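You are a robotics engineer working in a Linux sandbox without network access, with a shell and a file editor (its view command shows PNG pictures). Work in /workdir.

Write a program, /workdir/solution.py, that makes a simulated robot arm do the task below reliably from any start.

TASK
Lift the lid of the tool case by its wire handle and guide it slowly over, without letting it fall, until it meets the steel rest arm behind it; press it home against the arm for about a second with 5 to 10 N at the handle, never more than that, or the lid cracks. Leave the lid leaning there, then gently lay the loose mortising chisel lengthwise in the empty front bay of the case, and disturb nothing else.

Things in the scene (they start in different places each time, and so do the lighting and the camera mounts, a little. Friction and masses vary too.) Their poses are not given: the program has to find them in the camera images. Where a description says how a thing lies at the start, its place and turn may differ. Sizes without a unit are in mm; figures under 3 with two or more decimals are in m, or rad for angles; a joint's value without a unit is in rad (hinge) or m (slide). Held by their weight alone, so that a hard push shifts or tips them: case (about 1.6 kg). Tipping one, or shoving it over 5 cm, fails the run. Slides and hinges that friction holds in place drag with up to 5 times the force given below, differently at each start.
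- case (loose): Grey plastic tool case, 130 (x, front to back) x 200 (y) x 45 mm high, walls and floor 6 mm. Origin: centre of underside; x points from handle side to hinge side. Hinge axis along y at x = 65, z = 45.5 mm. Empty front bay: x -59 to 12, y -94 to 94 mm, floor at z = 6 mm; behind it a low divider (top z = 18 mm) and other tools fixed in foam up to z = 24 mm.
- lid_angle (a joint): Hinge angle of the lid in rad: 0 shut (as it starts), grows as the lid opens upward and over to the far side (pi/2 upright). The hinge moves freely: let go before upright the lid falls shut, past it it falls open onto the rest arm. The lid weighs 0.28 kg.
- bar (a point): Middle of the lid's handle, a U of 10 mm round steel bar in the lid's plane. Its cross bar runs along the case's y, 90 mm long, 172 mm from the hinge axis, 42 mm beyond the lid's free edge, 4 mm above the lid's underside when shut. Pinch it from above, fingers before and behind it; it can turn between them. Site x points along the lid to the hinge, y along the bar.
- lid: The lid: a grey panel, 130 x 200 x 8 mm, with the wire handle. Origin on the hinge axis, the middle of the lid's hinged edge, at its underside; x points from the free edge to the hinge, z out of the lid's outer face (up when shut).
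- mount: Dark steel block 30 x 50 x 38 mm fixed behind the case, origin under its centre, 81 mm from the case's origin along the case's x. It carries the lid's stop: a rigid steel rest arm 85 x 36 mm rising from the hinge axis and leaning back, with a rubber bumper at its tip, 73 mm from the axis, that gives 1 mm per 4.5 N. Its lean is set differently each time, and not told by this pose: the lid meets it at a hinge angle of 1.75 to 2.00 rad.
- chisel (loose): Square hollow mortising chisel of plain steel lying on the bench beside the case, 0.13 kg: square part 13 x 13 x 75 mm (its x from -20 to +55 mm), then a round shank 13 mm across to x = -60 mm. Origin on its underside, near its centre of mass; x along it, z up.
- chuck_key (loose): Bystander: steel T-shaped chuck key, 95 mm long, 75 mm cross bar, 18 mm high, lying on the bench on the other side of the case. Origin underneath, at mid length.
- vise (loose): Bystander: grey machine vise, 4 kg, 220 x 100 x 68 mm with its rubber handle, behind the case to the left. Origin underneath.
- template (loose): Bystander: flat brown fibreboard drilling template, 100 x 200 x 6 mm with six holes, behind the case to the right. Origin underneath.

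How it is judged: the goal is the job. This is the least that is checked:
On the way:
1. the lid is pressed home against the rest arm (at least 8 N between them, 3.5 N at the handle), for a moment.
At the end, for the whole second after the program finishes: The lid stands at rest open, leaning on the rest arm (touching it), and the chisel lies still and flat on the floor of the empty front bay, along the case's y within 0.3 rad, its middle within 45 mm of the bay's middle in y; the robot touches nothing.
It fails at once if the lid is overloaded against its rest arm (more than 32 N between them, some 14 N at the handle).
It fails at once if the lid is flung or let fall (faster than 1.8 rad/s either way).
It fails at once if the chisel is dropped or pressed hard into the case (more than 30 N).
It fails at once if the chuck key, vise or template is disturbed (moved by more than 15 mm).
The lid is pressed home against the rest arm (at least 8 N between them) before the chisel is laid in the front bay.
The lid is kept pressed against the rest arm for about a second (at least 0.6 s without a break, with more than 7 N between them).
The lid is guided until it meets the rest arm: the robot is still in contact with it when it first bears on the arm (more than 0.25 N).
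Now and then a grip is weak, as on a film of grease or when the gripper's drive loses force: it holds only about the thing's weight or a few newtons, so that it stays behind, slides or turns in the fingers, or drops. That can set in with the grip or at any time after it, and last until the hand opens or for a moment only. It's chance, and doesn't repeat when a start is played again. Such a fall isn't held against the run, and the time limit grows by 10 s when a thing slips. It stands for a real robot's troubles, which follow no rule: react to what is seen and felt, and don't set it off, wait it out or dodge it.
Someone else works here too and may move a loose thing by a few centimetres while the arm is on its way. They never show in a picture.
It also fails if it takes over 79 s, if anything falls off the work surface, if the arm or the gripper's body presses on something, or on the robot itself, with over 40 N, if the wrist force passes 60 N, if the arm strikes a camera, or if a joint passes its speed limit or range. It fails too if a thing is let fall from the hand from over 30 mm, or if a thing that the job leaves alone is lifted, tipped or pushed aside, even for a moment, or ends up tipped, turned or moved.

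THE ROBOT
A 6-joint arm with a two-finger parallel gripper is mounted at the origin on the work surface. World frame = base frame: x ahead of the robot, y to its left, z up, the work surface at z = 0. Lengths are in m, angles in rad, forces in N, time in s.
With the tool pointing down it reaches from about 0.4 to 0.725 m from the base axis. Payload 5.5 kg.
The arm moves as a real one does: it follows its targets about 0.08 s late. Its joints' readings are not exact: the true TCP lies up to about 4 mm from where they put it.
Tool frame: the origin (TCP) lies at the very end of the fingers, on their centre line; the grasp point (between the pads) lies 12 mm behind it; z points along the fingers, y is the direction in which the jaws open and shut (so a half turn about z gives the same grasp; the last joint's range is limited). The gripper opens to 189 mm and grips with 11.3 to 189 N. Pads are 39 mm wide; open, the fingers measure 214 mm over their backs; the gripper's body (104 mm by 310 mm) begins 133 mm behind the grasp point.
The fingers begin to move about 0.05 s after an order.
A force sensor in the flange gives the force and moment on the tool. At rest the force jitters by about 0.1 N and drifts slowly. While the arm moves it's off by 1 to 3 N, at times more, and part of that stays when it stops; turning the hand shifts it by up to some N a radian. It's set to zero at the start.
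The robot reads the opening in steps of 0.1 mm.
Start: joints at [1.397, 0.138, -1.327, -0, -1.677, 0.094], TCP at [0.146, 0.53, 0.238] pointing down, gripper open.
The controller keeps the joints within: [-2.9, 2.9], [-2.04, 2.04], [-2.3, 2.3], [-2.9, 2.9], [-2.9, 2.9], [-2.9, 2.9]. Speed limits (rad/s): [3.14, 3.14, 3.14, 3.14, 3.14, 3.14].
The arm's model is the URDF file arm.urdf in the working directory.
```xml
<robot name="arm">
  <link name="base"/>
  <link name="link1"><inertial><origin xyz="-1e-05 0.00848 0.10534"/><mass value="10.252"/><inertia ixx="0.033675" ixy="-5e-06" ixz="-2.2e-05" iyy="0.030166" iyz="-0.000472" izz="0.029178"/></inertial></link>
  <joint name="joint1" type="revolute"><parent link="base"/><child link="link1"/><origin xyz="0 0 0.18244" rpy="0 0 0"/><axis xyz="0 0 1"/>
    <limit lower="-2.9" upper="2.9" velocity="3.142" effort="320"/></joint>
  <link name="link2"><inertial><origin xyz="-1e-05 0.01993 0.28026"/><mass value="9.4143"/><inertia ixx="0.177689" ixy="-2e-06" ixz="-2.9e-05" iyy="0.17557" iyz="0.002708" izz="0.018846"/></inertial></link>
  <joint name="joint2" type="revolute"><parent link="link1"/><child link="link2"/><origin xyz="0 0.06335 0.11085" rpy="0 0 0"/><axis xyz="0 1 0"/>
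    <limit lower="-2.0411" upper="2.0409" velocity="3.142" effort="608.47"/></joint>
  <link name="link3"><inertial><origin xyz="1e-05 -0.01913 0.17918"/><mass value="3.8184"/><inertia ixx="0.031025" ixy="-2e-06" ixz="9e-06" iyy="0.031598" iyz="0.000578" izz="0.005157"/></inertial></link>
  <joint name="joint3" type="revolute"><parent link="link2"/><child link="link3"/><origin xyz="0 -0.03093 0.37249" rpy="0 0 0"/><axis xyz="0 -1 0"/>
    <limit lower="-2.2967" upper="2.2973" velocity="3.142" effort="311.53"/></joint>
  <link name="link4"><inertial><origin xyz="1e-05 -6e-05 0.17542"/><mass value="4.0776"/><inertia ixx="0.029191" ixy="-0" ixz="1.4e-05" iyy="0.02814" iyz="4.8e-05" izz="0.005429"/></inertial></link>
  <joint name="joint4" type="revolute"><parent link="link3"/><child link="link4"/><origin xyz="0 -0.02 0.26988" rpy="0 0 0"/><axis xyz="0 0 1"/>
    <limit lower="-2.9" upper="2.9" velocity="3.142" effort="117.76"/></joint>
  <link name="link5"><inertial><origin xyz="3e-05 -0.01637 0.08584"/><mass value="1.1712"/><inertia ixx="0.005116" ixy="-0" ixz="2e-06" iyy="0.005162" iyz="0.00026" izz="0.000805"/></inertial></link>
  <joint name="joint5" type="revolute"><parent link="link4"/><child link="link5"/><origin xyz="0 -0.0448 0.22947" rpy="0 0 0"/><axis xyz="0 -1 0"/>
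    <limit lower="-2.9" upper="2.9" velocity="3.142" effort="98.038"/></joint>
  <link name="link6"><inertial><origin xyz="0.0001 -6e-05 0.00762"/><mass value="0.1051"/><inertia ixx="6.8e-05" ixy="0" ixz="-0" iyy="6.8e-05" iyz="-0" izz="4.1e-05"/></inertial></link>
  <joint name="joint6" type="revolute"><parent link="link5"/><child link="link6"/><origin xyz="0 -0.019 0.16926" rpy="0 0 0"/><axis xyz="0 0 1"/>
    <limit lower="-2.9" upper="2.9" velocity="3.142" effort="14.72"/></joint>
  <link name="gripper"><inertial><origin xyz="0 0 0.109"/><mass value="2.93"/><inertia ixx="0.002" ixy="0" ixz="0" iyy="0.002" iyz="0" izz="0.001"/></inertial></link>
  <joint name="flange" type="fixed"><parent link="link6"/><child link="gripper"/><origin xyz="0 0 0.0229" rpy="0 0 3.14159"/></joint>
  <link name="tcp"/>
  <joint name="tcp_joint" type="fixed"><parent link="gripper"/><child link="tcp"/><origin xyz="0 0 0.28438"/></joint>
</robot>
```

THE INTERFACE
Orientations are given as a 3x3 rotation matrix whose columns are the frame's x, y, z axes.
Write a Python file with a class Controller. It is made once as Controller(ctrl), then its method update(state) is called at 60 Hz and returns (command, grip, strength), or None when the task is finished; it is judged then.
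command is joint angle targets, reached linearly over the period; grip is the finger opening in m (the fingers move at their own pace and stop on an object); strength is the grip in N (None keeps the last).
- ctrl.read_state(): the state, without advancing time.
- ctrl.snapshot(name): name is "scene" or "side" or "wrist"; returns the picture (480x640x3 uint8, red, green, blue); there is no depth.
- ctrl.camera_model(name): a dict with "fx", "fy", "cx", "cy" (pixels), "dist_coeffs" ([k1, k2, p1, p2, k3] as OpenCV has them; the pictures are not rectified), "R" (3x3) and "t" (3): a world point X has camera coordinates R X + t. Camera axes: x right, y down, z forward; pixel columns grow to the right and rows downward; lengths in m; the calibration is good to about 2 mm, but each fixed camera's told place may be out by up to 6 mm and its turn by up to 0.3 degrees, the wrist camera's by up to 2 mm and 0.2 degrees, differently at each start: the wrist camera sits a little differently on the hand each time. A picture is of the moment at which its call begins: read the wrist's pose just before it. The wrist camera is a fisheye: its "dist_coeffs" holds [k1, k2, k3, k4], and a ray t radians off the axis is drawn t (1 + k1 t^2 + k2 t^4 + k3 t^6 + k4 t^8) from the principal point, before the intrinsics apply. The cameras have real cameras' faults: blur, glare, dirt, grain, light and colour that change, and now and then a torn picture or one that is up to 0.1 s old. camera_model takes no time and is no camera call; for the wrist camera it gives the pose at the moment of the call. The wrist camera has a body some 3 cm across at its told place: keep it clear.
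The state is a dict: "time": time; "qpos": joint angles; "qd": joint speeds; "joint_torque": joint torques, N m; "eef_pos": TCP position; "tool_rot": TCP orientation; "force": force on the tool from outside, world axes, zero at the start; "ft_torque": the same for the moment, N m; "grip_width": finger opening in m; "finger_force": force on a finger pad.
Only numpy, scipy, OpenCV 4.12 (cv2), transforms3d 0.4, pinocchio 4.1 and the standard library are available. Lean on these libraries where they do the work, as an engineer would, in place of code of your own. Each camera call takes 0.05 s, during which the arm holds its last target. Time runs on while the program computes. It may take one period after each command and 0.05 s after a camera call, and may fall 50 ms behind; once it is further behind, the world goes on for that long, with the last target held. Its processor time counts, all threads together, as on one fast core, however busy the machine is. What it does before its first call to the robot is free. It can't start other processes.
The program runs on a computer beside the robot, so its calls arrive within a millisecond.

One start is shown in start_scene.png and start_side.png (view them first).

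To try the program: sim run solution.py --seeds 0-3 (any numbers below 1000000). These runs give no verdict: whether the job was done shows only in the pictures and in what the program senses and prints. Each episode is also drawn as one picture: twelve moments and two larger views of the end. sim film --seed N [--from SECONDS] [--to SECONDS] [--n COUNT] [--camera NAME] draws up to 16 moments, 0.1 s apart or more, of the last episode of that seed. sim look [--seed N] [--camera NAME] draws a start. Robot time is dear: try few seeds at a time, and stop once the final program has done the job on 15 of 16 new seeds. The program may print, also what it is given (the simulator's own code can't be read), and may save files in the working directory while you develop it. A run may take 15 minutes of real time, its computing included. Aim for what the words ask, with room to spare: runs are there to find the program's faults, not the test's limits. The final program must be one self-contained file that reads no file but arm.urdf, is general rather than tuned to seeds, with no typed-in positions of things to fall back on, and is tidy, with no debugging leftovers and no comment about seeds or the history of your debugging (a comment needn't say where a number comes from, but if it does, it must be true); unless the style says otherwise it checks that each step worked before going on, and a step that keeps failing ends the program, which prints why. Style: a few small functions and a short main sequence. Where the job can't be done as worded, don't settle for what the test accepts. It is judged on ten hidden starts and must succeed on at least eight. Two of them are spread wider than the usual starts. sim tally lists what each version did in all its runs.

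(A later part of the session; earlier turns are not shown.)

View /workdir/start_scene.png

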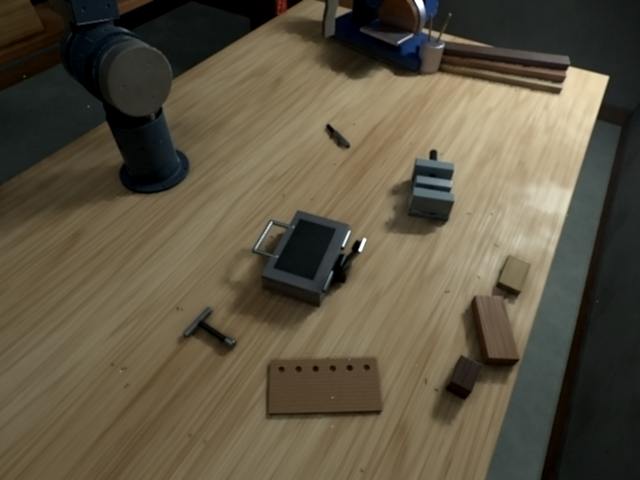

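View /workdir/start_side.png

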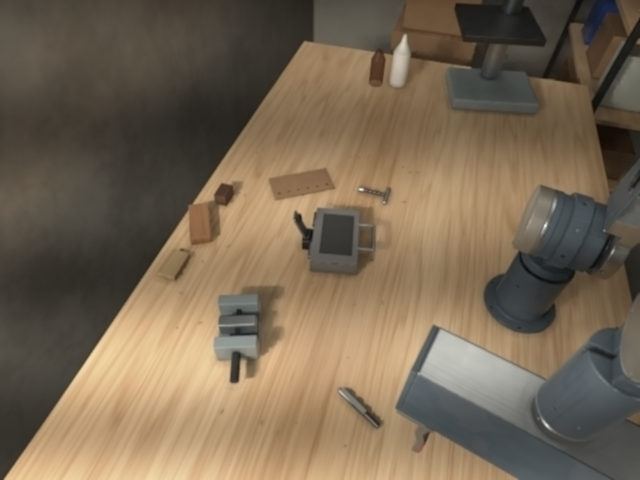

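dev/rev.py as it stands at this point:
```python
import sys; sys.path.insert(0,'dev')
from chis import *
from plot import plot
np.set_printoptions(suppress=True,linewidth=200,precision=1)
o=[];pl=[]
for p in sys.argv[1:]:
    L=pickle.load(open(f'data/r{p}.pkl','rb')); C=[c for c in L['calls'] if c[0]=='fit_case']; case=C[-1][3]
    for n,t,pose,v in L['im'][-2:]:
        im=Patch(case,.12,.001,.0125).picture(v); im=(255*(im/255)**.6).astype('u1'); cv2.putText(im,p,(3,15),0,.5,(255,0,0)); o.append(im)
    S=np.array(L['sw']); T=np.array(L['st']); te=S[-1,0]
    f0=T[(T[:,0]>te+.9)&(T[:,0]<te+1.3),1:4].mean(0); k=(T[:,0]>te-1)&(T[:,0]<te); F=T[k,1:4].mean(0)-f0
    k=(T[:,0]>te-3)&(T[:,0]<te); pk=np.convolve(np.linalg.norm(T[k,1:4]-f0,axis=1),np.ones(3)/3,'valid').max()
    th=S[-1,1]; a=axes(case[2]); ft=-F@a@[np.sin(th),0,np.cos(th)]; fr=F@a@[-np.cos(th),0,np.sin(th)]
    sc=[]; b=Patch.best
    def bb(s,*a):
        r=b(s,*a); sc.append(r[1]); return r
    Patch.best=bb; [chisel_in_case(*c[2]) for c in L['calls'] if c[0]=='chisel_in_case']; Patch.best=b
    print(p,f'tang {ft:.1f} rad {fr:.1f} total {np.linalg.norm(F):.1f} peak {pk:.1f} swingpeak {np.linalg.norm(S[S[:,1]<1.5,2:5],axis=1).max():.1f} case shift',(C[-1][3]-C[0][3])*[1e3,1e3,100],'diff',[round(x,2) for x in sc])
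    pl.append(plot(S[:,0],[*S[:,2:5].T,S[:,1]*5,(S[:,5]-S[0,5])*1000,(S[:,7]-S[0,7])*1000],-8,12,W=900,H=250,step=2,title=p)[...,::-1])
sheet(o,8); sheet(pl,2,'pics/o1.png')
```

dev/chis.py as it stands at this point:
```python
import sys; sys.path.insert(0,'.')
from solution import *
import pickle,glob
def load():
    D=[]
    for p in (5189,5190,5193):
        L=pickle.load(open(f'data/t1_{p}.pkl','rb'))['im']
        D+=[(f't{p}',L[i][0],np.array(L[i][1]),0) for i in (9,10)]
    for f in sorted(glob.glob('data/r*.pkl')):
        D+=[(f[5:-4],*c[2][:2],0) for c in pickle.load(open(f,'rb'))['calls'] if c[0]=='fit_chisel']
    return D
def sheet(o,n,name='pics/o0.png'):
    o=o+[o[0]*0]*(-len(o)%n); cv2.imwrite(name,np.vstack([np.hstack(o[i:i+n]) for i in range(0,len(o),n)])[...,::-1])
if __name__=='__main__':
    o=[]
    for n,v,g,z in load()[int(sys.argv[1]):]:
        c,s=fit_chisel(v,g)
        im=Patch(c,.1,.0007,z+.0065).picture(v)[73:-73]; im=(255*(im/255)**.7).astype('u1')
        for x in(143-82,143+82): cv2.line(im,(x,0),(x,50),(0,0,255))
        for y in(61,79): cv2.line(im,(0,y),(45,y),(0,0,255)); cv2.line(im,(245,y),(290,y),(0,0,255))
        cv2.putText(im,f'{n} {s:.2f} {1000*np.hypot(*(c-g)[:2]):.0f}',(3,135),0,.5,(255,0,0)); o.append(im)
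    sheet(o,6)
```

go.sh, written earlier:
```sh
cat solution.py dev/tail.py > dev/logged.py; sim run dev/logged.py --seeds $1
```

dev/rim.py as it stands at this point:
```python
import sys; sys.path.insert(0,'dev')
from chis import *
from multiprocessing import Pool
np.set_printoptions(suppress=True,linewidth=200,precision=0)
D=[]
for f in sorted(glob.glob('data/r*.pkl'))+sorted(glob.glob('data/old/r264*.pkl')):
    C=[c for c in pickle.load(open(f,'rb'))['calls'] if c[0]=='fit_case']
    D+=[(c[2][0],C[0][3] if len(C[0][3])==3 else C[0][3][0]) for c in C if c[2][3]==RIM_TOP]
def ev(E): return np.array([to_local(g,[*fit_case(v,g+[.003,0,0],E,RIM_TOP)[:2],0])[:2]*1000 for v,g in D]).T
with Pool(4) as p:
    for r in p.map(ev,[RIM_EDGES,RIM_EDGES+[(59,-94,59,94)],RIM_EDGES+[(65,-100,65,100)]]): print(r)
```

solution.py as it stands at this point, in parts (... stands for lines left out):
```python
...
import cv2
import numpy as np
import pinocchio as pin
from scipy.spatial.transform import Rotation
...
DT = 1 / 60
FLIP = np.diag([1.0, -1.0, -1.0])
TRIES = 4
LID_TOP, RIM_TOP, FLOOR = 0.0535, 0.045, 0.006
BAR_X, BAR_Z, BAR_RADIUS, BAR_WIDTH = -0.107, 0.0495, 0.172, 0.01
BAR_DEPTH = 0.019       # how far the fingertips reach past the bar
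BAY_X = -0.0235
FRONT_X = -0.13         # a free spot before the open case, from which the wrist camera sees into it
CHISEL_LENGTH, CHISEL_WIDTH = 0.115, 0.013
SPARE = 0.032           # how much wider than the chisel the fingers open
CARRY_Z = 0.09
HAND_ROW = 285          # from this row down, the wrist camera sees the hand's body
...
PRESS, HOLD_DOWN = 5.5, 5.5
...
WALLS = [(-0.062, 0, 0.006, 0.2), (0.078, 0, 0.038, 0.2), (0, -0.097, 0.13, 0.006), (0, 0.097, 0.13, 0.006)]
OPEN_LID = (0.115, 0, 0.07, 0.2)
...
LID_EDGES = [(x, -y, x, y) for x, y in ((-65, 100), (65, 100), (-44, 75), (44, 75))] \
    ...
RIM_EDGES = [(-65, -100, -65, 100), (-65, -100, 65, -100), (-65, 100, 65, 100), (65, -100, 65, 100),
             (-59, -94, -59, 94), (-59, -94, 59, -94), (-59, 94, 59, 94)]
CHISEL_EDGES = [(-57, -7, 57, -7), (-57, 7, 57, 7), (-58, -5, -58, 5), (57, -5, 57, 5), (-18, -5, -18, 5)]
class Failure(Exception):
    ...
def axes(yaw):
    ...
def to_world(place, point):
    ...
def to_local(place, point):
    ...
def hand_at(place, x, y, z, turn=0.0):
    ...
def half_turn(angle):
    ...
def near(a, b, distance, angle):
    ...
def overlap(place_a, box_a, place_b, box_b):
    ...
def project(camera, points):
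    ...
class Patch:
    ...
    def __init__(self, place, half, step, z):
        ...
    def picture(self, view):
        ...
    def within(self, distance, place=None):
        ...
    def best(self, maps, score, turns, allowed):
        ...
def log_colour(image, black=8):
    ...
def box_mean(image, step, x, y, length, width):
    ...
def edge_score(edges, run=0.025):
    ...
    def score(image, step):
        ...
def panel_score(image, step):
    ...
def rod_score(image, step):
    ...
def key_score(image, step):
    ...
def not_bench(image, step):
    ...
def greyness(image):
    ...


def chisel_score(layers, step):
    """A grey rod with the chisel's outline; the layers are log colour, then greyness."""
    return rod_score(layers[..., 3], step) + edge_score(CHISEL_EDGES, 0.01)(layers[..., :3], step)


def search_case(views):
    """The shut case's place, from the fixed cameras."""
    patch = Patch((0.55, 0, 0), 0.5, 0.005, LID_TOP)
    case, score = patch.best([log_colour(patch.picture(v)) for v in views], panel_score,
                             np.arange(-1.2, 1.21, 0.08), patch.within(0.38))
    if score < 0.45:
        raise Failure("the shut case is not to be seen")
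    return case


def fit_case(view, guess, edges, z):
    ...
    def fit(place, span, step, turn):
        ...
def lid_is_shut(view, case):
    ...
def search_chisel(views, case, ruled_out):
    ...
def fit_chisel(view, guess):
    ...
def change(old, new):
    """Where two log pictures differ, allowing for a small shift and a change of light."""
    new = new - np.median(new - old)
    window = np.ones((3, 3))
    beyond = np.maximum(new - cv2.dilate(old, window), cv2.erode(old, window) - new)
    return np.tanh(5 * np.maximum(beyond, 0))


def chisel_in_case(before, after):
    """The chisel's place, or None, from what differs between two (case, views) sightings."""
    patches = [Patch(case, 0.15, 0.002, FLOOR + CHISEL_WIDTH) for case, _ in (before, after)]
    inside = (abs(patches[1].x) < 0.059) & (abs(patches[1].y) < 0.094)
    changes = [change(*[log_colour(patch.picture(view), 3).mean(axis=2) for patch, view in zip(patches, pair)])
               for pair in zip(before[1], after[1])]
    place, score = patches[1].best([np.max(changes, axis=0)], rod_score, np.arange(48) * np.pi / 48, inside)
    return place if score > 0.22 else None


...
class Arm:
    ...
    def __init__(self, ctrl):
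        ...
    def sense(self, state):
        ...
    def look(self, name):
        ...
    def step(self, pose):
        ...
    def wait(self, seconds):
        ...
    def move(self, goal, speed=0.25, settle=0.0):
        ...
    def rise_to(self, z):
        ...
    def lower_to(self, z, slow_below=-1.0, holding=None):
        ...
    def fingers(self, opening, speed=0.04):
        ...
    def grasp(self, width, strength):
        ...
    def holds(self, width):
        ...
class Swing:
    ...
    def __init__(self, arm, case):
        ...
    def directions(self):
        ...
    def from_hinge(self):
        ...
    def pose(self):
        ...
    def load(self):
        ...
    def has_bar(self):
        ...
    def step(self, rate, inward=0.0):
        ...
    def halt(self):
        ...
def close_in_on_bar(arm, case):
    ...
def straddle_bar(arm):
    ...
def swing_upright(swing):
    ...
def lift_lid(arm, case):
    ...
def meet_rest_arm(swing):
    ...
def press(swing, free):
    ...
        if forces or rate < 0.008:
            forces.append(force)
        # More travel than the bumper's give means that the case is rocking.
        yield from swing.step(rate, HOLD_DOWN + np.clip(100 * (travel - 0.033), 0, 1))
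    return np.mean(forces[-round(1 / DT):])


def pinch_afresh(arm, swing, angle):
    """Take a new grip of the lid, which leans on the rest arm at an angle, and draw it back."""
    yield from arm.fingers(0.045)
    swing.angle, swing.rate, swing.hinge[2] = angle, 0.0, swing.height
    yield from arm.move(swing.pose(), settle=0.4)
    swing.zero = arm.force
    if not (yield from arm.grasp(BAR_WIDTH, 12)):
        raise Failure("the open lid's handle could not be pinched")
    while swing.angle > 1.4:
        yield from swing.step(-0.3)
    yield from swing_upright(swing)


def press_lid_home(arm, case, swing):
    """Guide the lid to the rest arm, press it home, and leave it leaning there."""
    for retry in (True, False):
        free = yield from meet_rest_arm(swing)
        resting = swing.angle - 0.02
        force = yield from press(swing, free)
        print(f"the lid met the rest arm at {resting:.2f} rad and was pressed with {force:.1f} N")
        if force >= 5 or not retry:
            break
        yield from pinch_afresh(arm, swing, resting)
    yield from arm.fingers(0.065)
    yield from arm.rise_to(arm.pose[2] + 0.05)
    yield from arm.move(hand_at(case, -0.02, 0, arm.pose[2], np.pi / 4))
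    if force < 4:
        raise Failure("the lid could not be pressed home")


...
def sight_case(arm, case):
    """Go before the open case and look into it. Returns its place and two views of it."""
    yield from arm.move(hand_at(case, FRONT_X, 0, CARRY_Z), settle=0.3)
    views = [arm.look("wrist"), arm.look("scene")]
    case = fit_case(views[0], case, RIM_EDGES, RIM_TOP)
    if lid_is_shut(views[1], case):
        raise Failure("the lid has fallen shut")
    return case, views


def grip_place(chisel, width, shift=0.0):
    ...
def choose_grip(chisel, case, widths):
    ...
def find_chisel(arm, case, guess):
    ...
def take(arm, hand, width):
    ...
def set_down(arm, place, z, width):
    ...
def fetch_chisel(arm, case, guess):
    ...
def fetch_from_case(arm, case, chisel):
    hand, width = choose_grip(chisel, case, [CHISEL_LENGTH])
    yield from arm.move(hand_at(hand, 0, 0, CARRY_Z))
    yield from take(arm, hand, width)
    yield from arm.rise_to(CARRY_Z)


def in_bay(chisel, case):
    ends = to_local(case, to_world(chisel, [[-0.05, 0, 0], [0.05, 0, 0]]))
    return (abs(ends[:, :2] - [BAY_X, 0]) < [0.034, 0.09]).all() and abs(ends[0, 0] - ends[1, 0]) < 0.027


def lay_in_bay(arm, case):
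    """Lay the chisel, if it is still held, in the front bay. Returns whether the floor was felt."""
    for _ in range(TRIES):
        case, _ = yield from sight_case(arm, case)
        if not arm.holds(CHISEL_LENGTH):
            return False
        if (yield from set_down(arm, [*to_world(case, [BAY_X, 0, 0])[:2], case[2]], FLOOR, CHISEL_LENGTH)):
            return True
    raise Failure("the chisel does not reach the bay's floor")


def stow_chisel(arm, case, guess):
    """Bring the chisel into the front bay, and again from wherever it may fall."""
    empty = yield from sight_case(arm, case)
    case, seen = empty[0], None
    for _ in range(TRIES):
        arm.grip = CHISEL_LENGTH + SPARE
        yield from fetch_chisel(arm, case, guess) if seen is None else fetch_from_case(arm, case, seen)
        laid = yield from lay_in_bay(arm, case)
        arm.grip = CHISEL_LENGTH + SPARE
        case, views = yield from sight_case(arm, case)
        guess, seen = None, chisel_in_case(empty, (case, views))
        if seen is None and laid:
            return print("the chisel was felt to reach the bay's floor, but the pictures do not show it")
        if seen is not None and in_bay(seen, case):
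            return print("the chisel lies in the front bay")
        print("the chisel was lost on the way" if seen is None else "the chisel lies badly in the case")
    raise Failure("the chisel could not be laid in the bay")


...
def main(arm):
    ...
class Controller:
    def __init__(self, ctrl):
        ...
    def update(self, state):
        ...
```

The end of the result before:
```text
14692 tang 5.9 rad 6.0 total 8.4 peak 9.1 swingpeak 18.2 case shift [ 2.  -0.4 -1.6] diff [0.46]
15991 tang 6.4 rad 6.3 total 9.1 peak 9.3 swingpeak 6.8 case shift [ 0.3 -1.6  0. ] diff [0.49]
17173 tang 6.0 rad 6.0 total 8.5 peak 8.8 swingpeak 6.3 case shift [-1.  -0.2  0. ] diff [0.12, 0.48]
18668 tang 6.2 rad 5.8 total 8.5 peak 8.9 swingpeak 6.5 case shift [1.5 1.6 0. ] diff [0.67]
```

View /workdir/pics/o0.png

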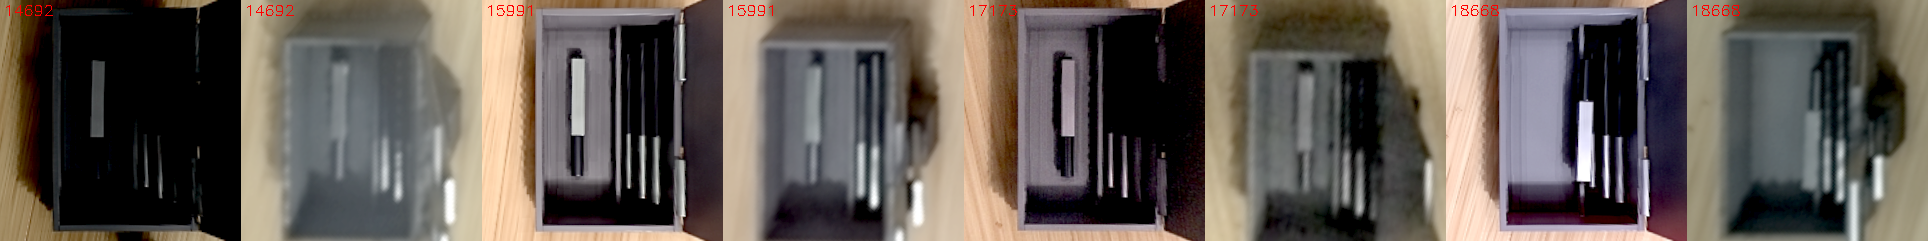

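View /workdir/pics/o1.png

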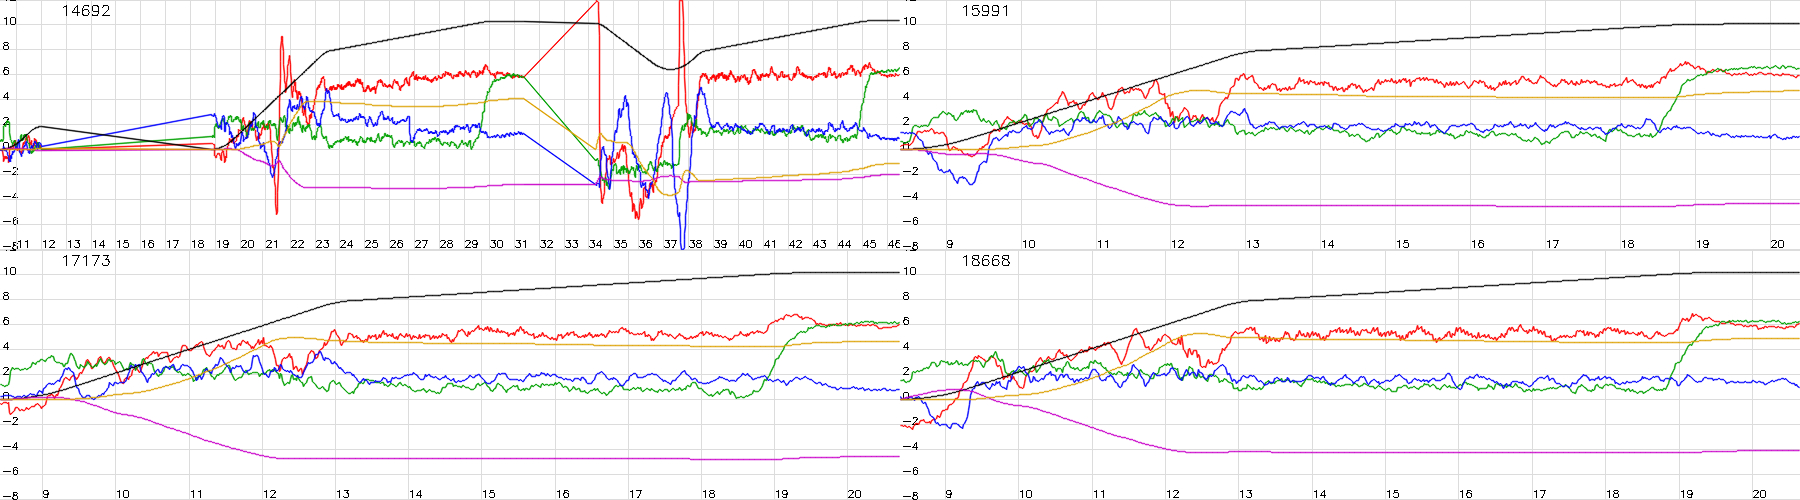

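```bash
cd /workdir; python3 - <<'E'
s=open('solution.py').read()
def rep(a,b):
    global s
    assert s.count(a)==1,a
    s=s.replace(a,b)
def between(a,b,new):
    global s
    i=s.index(a); j=s.index(b,i); s=s[:i]+new+s[j:]
rep("    return place if score > 0.22 else None\n",'''    if score < 0.22:
        return None
    # The change includes the chisel's shadow; its edges in the wrist camera's view place it better.
    patch = Patch(place, 0.1, 0.001, FLOOR + CHISEL_WIDTH)
    return patch.best([log_colour(patch.picture(after[1][0]))], edge_score(CHISEL_EDGES, 0.01),
                      np.add.outer([0, np.pi], np.arange(-4, 5) * 0.04).ravel(), patch.within(0.022))[0]
''')
between("def pinch_afresh","    yield from arm.fingers(0.065)",'''def pinch_afresh(arm, swing, angle):
    """Take a new grip of the lid, which leans on the rest arm at an angle, and bear on it lightly."""
    yield from arm.fingers(0.055)
    swing.hinge = swing.hinge + swing.directions()[0] * (swing.height + 0.003 - swing.hinge[2])
    for swing.angle in (angle - 0.06, angle):
        yield from arm.move(swing.pose(), settle=0.3)
    swing.zero, swing.rate = arm.force, 0.0
    if not (yield from arm.grasp(BAR_WIDTH, 12)):
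        raise Failure("the open lid's handle could not be pinched")
    while swing.load()[1] < 2.5 and swing.angle < angle + 0.1:
        yield from swing.step(0.025, HOLD_DOWN)


def press_lid_home(arm, case, swing):
    """Guide the lid to the rest arm, press it home, and leave it leaning there."""
    free = yield from meet_rest_arm(swing)
    resting = swing.angle - 0.02
    force = yield from press(swing, free)
    if force < 5:
        print(f"the press reached only {force:.1f} N")
        yield from pinch_afresh(arm, swing, resting)
        force = yield from press(swing, 0.0)
    print(f"the lid met the rest arm at {resting:.2f} rad and was pressed with {force:.1f} N")
''')
rep("< [0.034, 0.09]","< [0.033, 0.09]")
open('solution.py','w').write(s)
t=open('dev/tail.py').read()
def mk(n,*pairs):
    x=s
    for a,b in pairs:
        assert a in x,a
        x=x.replace(a,b)
    open(f'dev/f{n}.py','w').write(x+t)
mk('E',("if force < 5:","if True:"),("        laid = yield from lay_in_bay(arm, case)\n","        if _==0:\n            yield from arm.move(hand_at(case,.015,0.0,.09,.05)); yield from arm.lower_to(0,.035); yield from arm.fingers(.13); yield from arm.rise_to(CARRY_Z)\n        laid = yield from lay_in_bay(arm, case)\n"))
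from solution import *
import pickle,glob
for f in sorted(glob.glob('data/r*.pkl')):
    for c in pickle.load(open(f,'rb'))['calls']:
        if c[0]=='chisel_in_case':
            r=chisel_in_case(*c[2]); case=c[2][1][0]
            print(f,None if r is None else ((to_local(case,[*r[:2],0])*1000).round(),round(half_turn(r[2]-case[2]-np.pi/2),2),in_bay(r,case)))
E
sim run dev/fE.py --seeds 15
```

```text
data/r14692.pkl (array([-22., -41.,   0.]), np.float64(0.03), np.False_)
data/r15991.pkl (array([-25.,  -4.,   0.]), np.float64(0.03), np.True_)
data/r17173.pkl None
data/r17173.pkl (array([-17.,  -3.,   0.]), np.float64(0.0), np.True_)
data/r18668.pkl (array([  7., -11.,   0.]), np.float64(0.12), np.False_)
data/r5865.pkl None
data/r5866.pkl (array([-21.,  -3.,   0.]), np.float64(-0.03), np.True_)
data/r5867.pkl (array([-16.,  -1.,   0.]), np.float64(0.04), np.True_)
data/r5869.pkl (array([-24.,   0.,   0.]), np.float64(-0.03), np.True_)
data/r7893.pkl (array([-24.,  -1.,   0.]), np.float64(-0.04), np.True_)
data/r7949.pkl (array([-22.,  -1.,   0.]), np.float64(-0.01), np.True_)
data/r7952.pkl (array([-23.,  -1.,   0.]), np.float64(0.04), np.True_)
data/r7955.pkl (array([-23.,  -5.,   0.]), np.float64(-0.01), np.True_)
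seed 15: ran (49.98 s, 1.74 s of it while the program computed)
  peaks (forces smoothed over 0.04 s; joint_speed as a share of its limit): {'wrist_N': 12.04, 'joint_speed': 0.56}
  printed:
    [20.5] the press reached only 5.4 N
    [27.1] the lid met the rest arm at 2.00 rad and was pressed with 5.5 N
    [48.3] the chisel lies in the front bay
    [48.3] data/r19809.pkl
seed 15 drawn, picture: /workdir/pics/film_65_15.png
1 run
```

```bash
cd /workdir; python3 dev/rev.py 19809; python3 - <<'E'
import sys; sys.path.insert(0,'dev')
from chis import *
o=[]
for f in (19809,18668,14692,5867):
    c=[c for c in pickle.load(open(f'data/r{f}.pkl','rb'))['calls'] if c[0]=='chisel_in_case'][0]
    r=chisel_in_case(*c[2]); case=c[2][1][0]; print(to_local(case,[*r[:2],0]))
    A=[Patch(k,.11,.0005,.019).picture(v[0]) for k,v in c[2]]
    d=log_colour(A[1])-log_colour(A[0]); im=(255*(A[1]/255)**.6).astype('u1')
    e=to_local(case,to_world(r,[[-.057,0,0],[.057,0,0]]))[:,:2]/.0005+220
    cv2.line(im,e[0].astype(int),e[1].astype(int),(255,0,0)); o+=[im,np.clip(128+80*d,0,255).astype('u1')]
sheet(o,4)
E
```

View /workdir/pics/o0.png

View /workdir/pics/o1.png

```text
19809 tang 5.6 rad 5.7 total 8.2 peak 8.4 swingpeak 6.7 case shift [0.9 1.3 0. ] diff [0.26, 0.89]
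[-0.00467116  0.00050181  0.        ]
[ 0.007 -0.011  0.   ]
[-0.02228103 -0.0408018   0.        ]
[-0.016 -0.001  0.   ]
```

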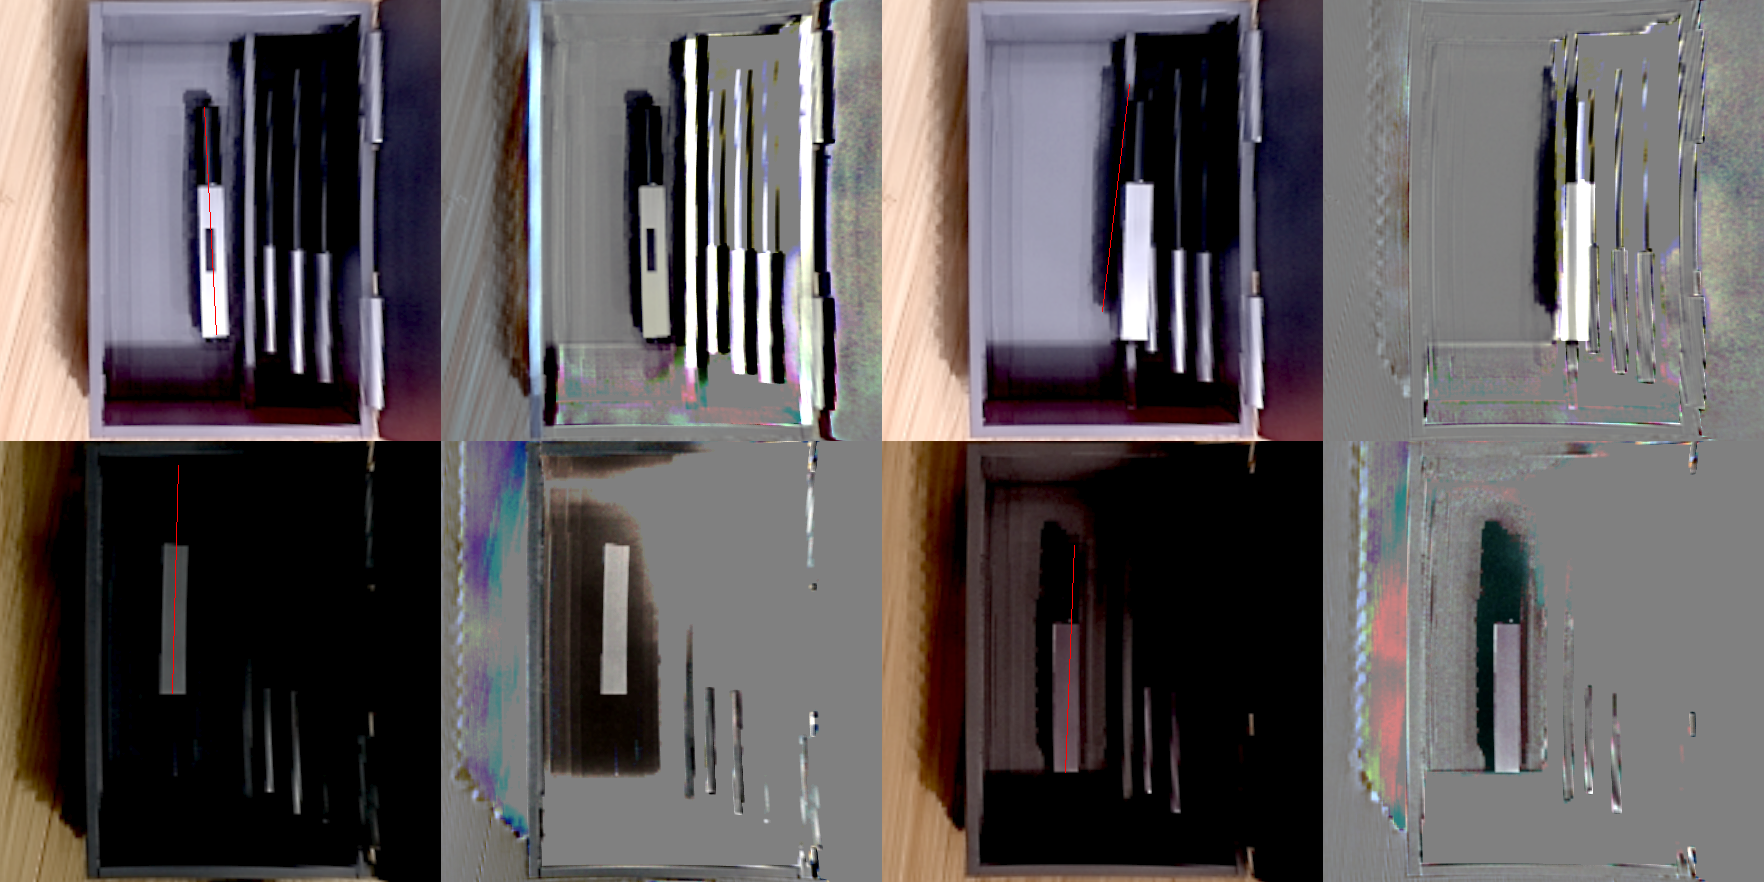

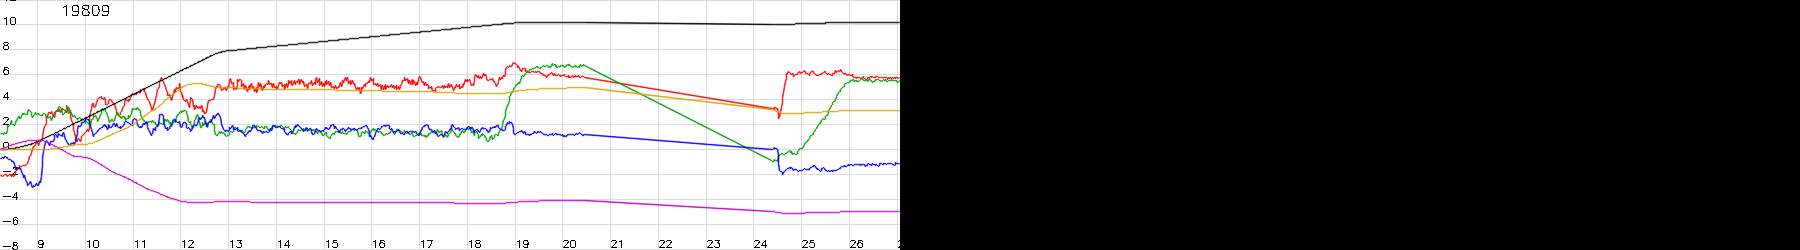

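```bash
cd /workdir; python3 - <<'E'
s=open('solution.py').read()
def rep(a,b):
    global s
    assert s.count(a)==1,a
    s=s.replace(a,b)
def between(a,b,new):
    global s
    i=s.index(a); j=s.index(b,i); s=s[:i]+new+s[j:]
rep("def search_case(",'''def bright_chisel_score(image, step):
    """The chisel's outline, with its square part brighter than what lies beside it."""
    square, *beside = [box_mean(image.mean(axis=2), step, 0.02, y, 0.07, width)
                       for y, width in ((0, 0.011), (-0.01, 0.004), (0.01, 0.004))]
    return edge_score(CHISEL_EDGES, 0.01)(image, step) + 0.4 * np.tanh(square - np.mean(beside, axis=0))


def search_case(''')
rep("[log_colour(patch.picture(after[1][0]))], edge_score(CHISEL_EDGES, 0.01),","[log_colour(patch.picture(after[1][0]))], bright_chisel_score,")
rep("its edges in the wrist camera's view place it better","the wrist camera's view of the steel places it better")
rep('''    case = fit_case(views[0], case, RIM_EDGES, RIM_TOP)
''','''    rim = fit_case(views[0], case, RIM_EDGES, RIM_TOP)
    if not near(rim, case, 0.008, 0.05):    # the rim's fit can be out by a wall's thickness
        case = rim
''')
between("def in_bay","def lay_in_bay",'''def in_bay(chisel, case):
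    x, y, _ = to_local(case, [*chisel[:2], 0])
    return abs(x - BAY_X) < 0.034 and abs(y) < 0.06 and abs(half_turn(chisel[2] - case[2] - np.pi / 2)) < 0.27


''')
open('solution.py','w').write(s)
from solution import *
import pickle,glob
for f in sorted(glob.glob('data/r*.pkl')):
    for c in pickle.load(open(f,'rb'))['calls']:
        if c[0]=='chisel_in_case':
            r=chisel_in_case(*c[2]); case=c[2][1][0]
            print(f,None if r is None else ((to_local(case,[*r[:2],0])*1000).round(),round(half_turn(r[2]-case[2]-np.pi/2),2),in_bay(r,case)))
E
mv data/r*.pkl data/old; sh dev/go.sh 100-111 | grep -v -e drawn -e printed
```

```text
data/r14692.pkl (array([-22., -41.,   0.]), np.float64(0.03), np.True_)
data/r15991.pkl (array([-25.,  -4.,   0.]), np.float64(0.03), np.True_)
data/r17173.pkl None
data/r17173.pkl (array([-17.,  -3.,   0.]), np.float64(0.0), np.True_)
data/r18668.pkl (array([16., -2.,  0.]), np.float64(-0.08), np.False_)
data/r19809.pkl (array([-5.,  1.,  0.]), np.float64(-0.05), np.True_)
data/r5865.pkl None
data/r5866.pkl (array([-21.,  -3.,   0.]), np.float64(-0.03), np.True_)
data/r5867.pkl (array([-18.,  -1.,   0.]), np.float64(0.0), np.True_)
data/r5869.pkl (array([-24.,   0.,   0.]), np.float64(-0.03), np.True_)
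data/r7893.pkl (array([-24.,  -1.,   0.]), np.float64(-0.04), np.True_)
data/r7949.pkl (array([-22.,  -1.,   0.]), np.float64(-0.01), np.True_)
data/r7952.pkl (array([-23.,  -2.,   0.]), np.float64(0.0), np.True_)
data/r7955.pkl (array([-23.,  -5.,   0.]), np.float64(-0.01), np.True_)
seed 100: ran (45.38 s, 2.31 s of it while the program computed)
  peaks (forces smoothed over 0.04 s; joint_speed as a share of its limit): {'wrist_N': 11.77, 'joint_speed': 0.53}
    [21.7] the lid met the rest arm at 2.03 rad and was pressed with 5.3 N
    [43.6] the chisel lies in the front bay
    [43.6] data/r20962.pkl
seed 101: ran (42.53 s, 2.35 s of it while the program computed)
  peaks (forces smoothed over 0.04 s; joint_speed as a share of its limit): {'wrist_N': 11.7, 'joint_speed': 0.57}
    [19.2] the lid met the rest arm at 1.88 rad and was pressed with 5.4 N
    [40.7] the chisel lies in the front bay
    [40.7] data/r20963.pkl
seed 102: ran (43.16 s, 2.24 s of it while the program computed)
  peaks (forces smoothed over 0.04 s; joint_speed as a share of its limit): {'wrist_N': 12.78, 'joint_speed': 0.59}; upsets: ['case was moved 26 mm at 2.6 s']
    [18.3] the lid met the rest arm at 1.81 rad and was pressed with 5.3 N
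    [41.5] the chisel lies in the front bay
    [41.5] data/r20966.pkl
seed 103: ran (34.76 s, 2.31 s of it while the program computed)
  peaks (forces smoothed over 0.04 s; joint_speed as a share of its limit): {'wrist_N': 8.63, 'joint_speed': 0.51}; upsets: ['case was moved 18 mm at 3.1 s']
    [18.7] the lid met the rest arm at 1.79 rad and was pressed with 5.1 N
    [33.2] giving up: there is no room to take hold of the chisel
    [33.2] data/r20965.pkl
seed 104: ran (42.03 s, 1.83 s of it while the program computed)
  peaks (forces smoothed over 0.04 s; joint_speed as a share of its limit): {'wrist_N': 11.32, 'joint_speed': 0.6}
    [18.6] the lid met the rest arm at 1.84 rad and was pressed with 5.3 N
    [40.3] the chisel lies in the front bay
    [40.3] data/r22914.pkl
seed 105: ran (44.7 s, 2.43 s of it while the program computed)
  peaks (forces smoothed over 0.04 s; joint_speed as a share of its limit): {'wrist_N': 11.08, 'joint_speed': 0.57}; upsets: ['case was moved 29 mm at 2.7 s']
    [19.7] the lid met the rest arm at 1.93 rad and was pressed with 5.4 N
    [42.8] the chisel lies in the front bay
    [42.8] data/r23337.pkl
seed 106: ran (41.9 s, 2.15 s of it while the program computed)
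  peaks (forces smoothed over 0.04 s; joint_speed as a share of its limit): {'wrist_N': 10.17, 'joint_speed': 0.53}
    [18.5] the lid met the rest arm at 1.82 rad and was pressed with 5.4 N
    [40.0] the chisel lies badly in the case
    [40.0] giving up: there is no room to take hold of the chisel
    [40.0] data/r23340.pkl
seed 107: ran (44.94 s, 2.39 s of it while the program computed)
  peaks (forces smoothed over 0.04 s; joint_speed as a share of its limit): {'wrist_N': 9.15, 'joint_speed': 0.54}
    [21.8] the lid met the rest arm at 2.01 rad and was pressed with 5.4 N
    [43.2] the chisel lies in the front bay
    [43.2] data/r23755.pkl
seed 108: ran (42.99 s, 2.16 s of it while the program computed)
  peaks (forces smoothed over 0.04 s; joint_speed as a share of its limit): {'wrist_N': 12.32, 'joint_speed': 0.59}; upsets: ['case was moved 27 mm at 2.3 s']
    [19.2] the lid met the rest arm at 1.93 rad and was pressed with 5.4 N
    [41.2] the chisel lies in the front bay
    [41.2] data/r25379.pkl
seed 109: ran (42.37 s, 2.22 s of it while the program computed)
  peaks (forces smoothed over 0.04 s; joint_speed as a share of its limit): {'wrist_N': 10.98, 'joint_speed': 0.53}
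    [18.4] the lid met the rest arm at 1.80 rad and was pressed with 5.4 N
    [40.6] the chisel lies in the front bay
    [40.6] data/r25802.pkl
seed 110: ran (45.43 s, 2.14 s of it while the program computed)
  peaks (forces smoothed over 0.04 s; joint_speed as a share of its limit): {'wrist_N': 10.01, 'joint_speed': 0.53}
    [20.7] the lid met the rest arm at 1.99 rad and was pressed with 5.4 N
    [43.4] the chisel lies in the front bay
    [43.4] data/r25805.pkl
seed 111: ran (43.74 s, 1.88 s of it while the program computed)
  peaks (forces smoothed over 0.04 s; joint_speed as a share of its limit): {'wrist_N': 13.76, 'joint_speed': 0.52}
    [20.2] the lid met the rest arm at 1.91 rad and was pressed with 5.3 N
    [42.0] the chisel lies in the front bay
    [42.0] data/r26220.pkl
12 run
```

View /workdir/pics/film_77_103.png

```bash
cd /workdir; ls pics | grep _103; python3 - <<'E'
import sys; sys.path.insert(0,'dev')
from chis import *
np.set_printoptions(suppress=True,linewidth=200,precision=3)
o=[]
L=pickle.load(open('data/r20965.pkl','rb'))
for c in L['calls']: print(c[0],c[1],c[3])
o=[np.pad(v[1],((0,480-len(v[1])),(0,0),(0,0))) for n,t,p,v in L['im']]
L=pickle.load(open('data/r23340.pkl','rb'))
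for c in L['calls']: print(c[0],c[1],c[3])
o+=[np.pad(v[1],((0,480-len(v[1])),(0,0),(0,0))) for n,t,p,v in L['im'][4:6]+L['im'][-2:]]
sheet(o,3)
E
```

View /workdir/pics/o0.png

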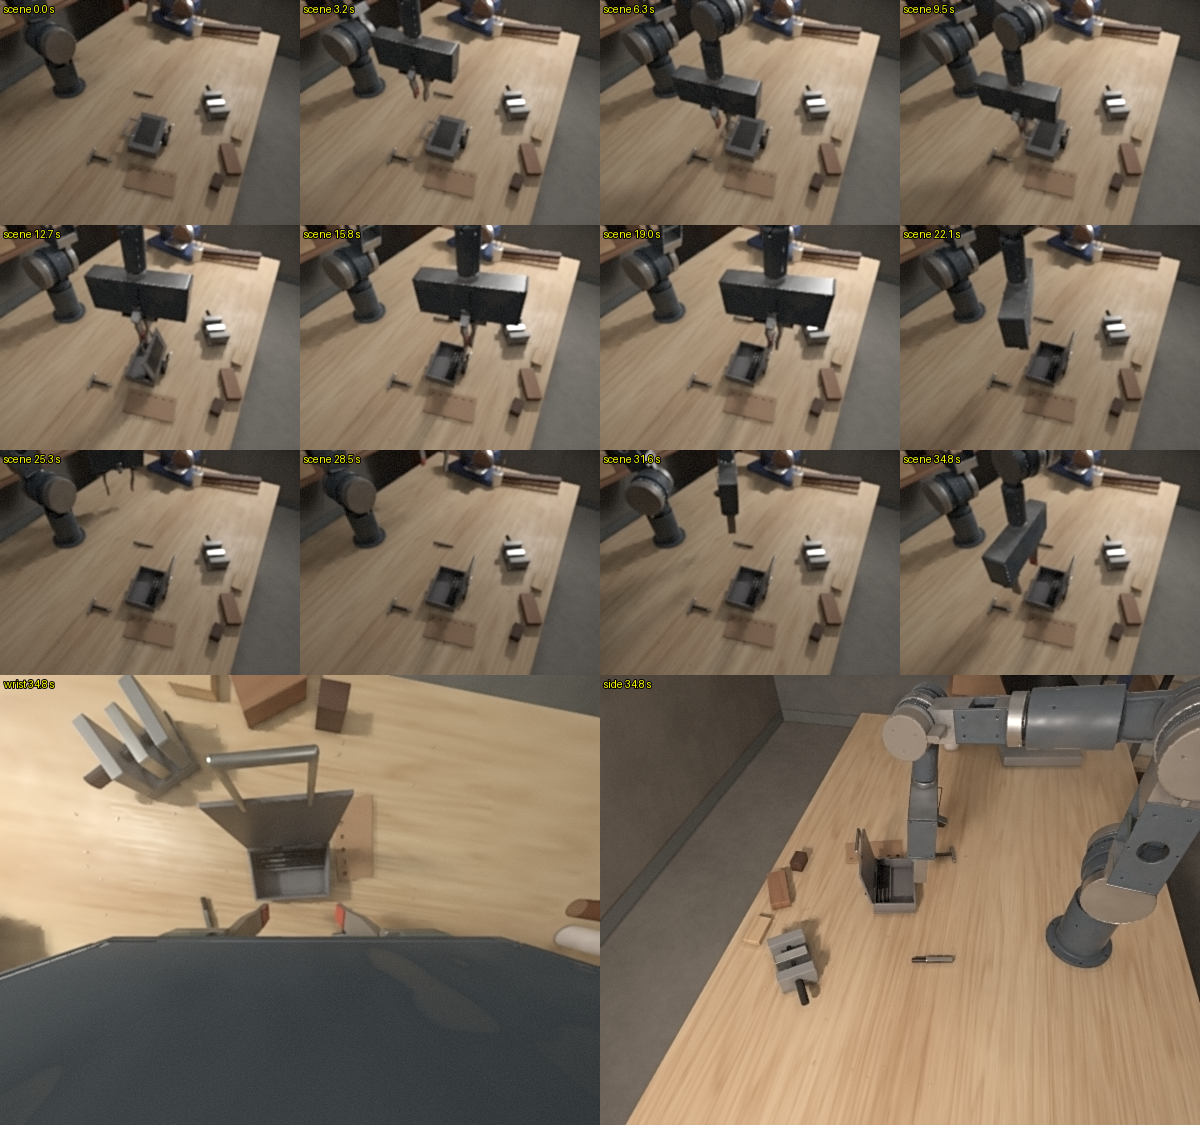

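```text
film_77_103.png
search_case 0.0 [ 0.565 -0.08   0.24 ]
search_chisel 0.0 [-0.045  0.612  1.571]
fit_case 4.4667 [ 0.569 -0.093  0.2  ]
fit_case 5.5667 [ 0.569 -0.093  0.216]
fit_case 22.7417 [ 0.569 -0.093  0.2  ]
fit_chisel 26.7833 None
search_chisel 29.2167 [ 0.492 -0.132  1.702]
fit_chisel 33.1917 [ 0.517 -0.155  1.853]
search_case 0.0 [0.615 0.005 0.   ]
search_chisel 0.0 [0.54  0.243 1.963]
fit_case 3.9417 [ 0.619  0.006 -0.032]
fit_case 5.1 [ 0.62   0.005 -0.032]
fit_case 22.55 [ 0.619  0.004 -0.032]
fit_chisel 24.175 [0.544 0.244 1.963]
fit_chisel 26.8417 [0.544 0.244 1.993]
fit_case 33.2 [ 0.619  0.004 -0.032]
fit_case 39.9917 [ 0.619  0.004 -0.032]
chisel_in_case 39.9917 [0.694 0.086 4.8  ]
```

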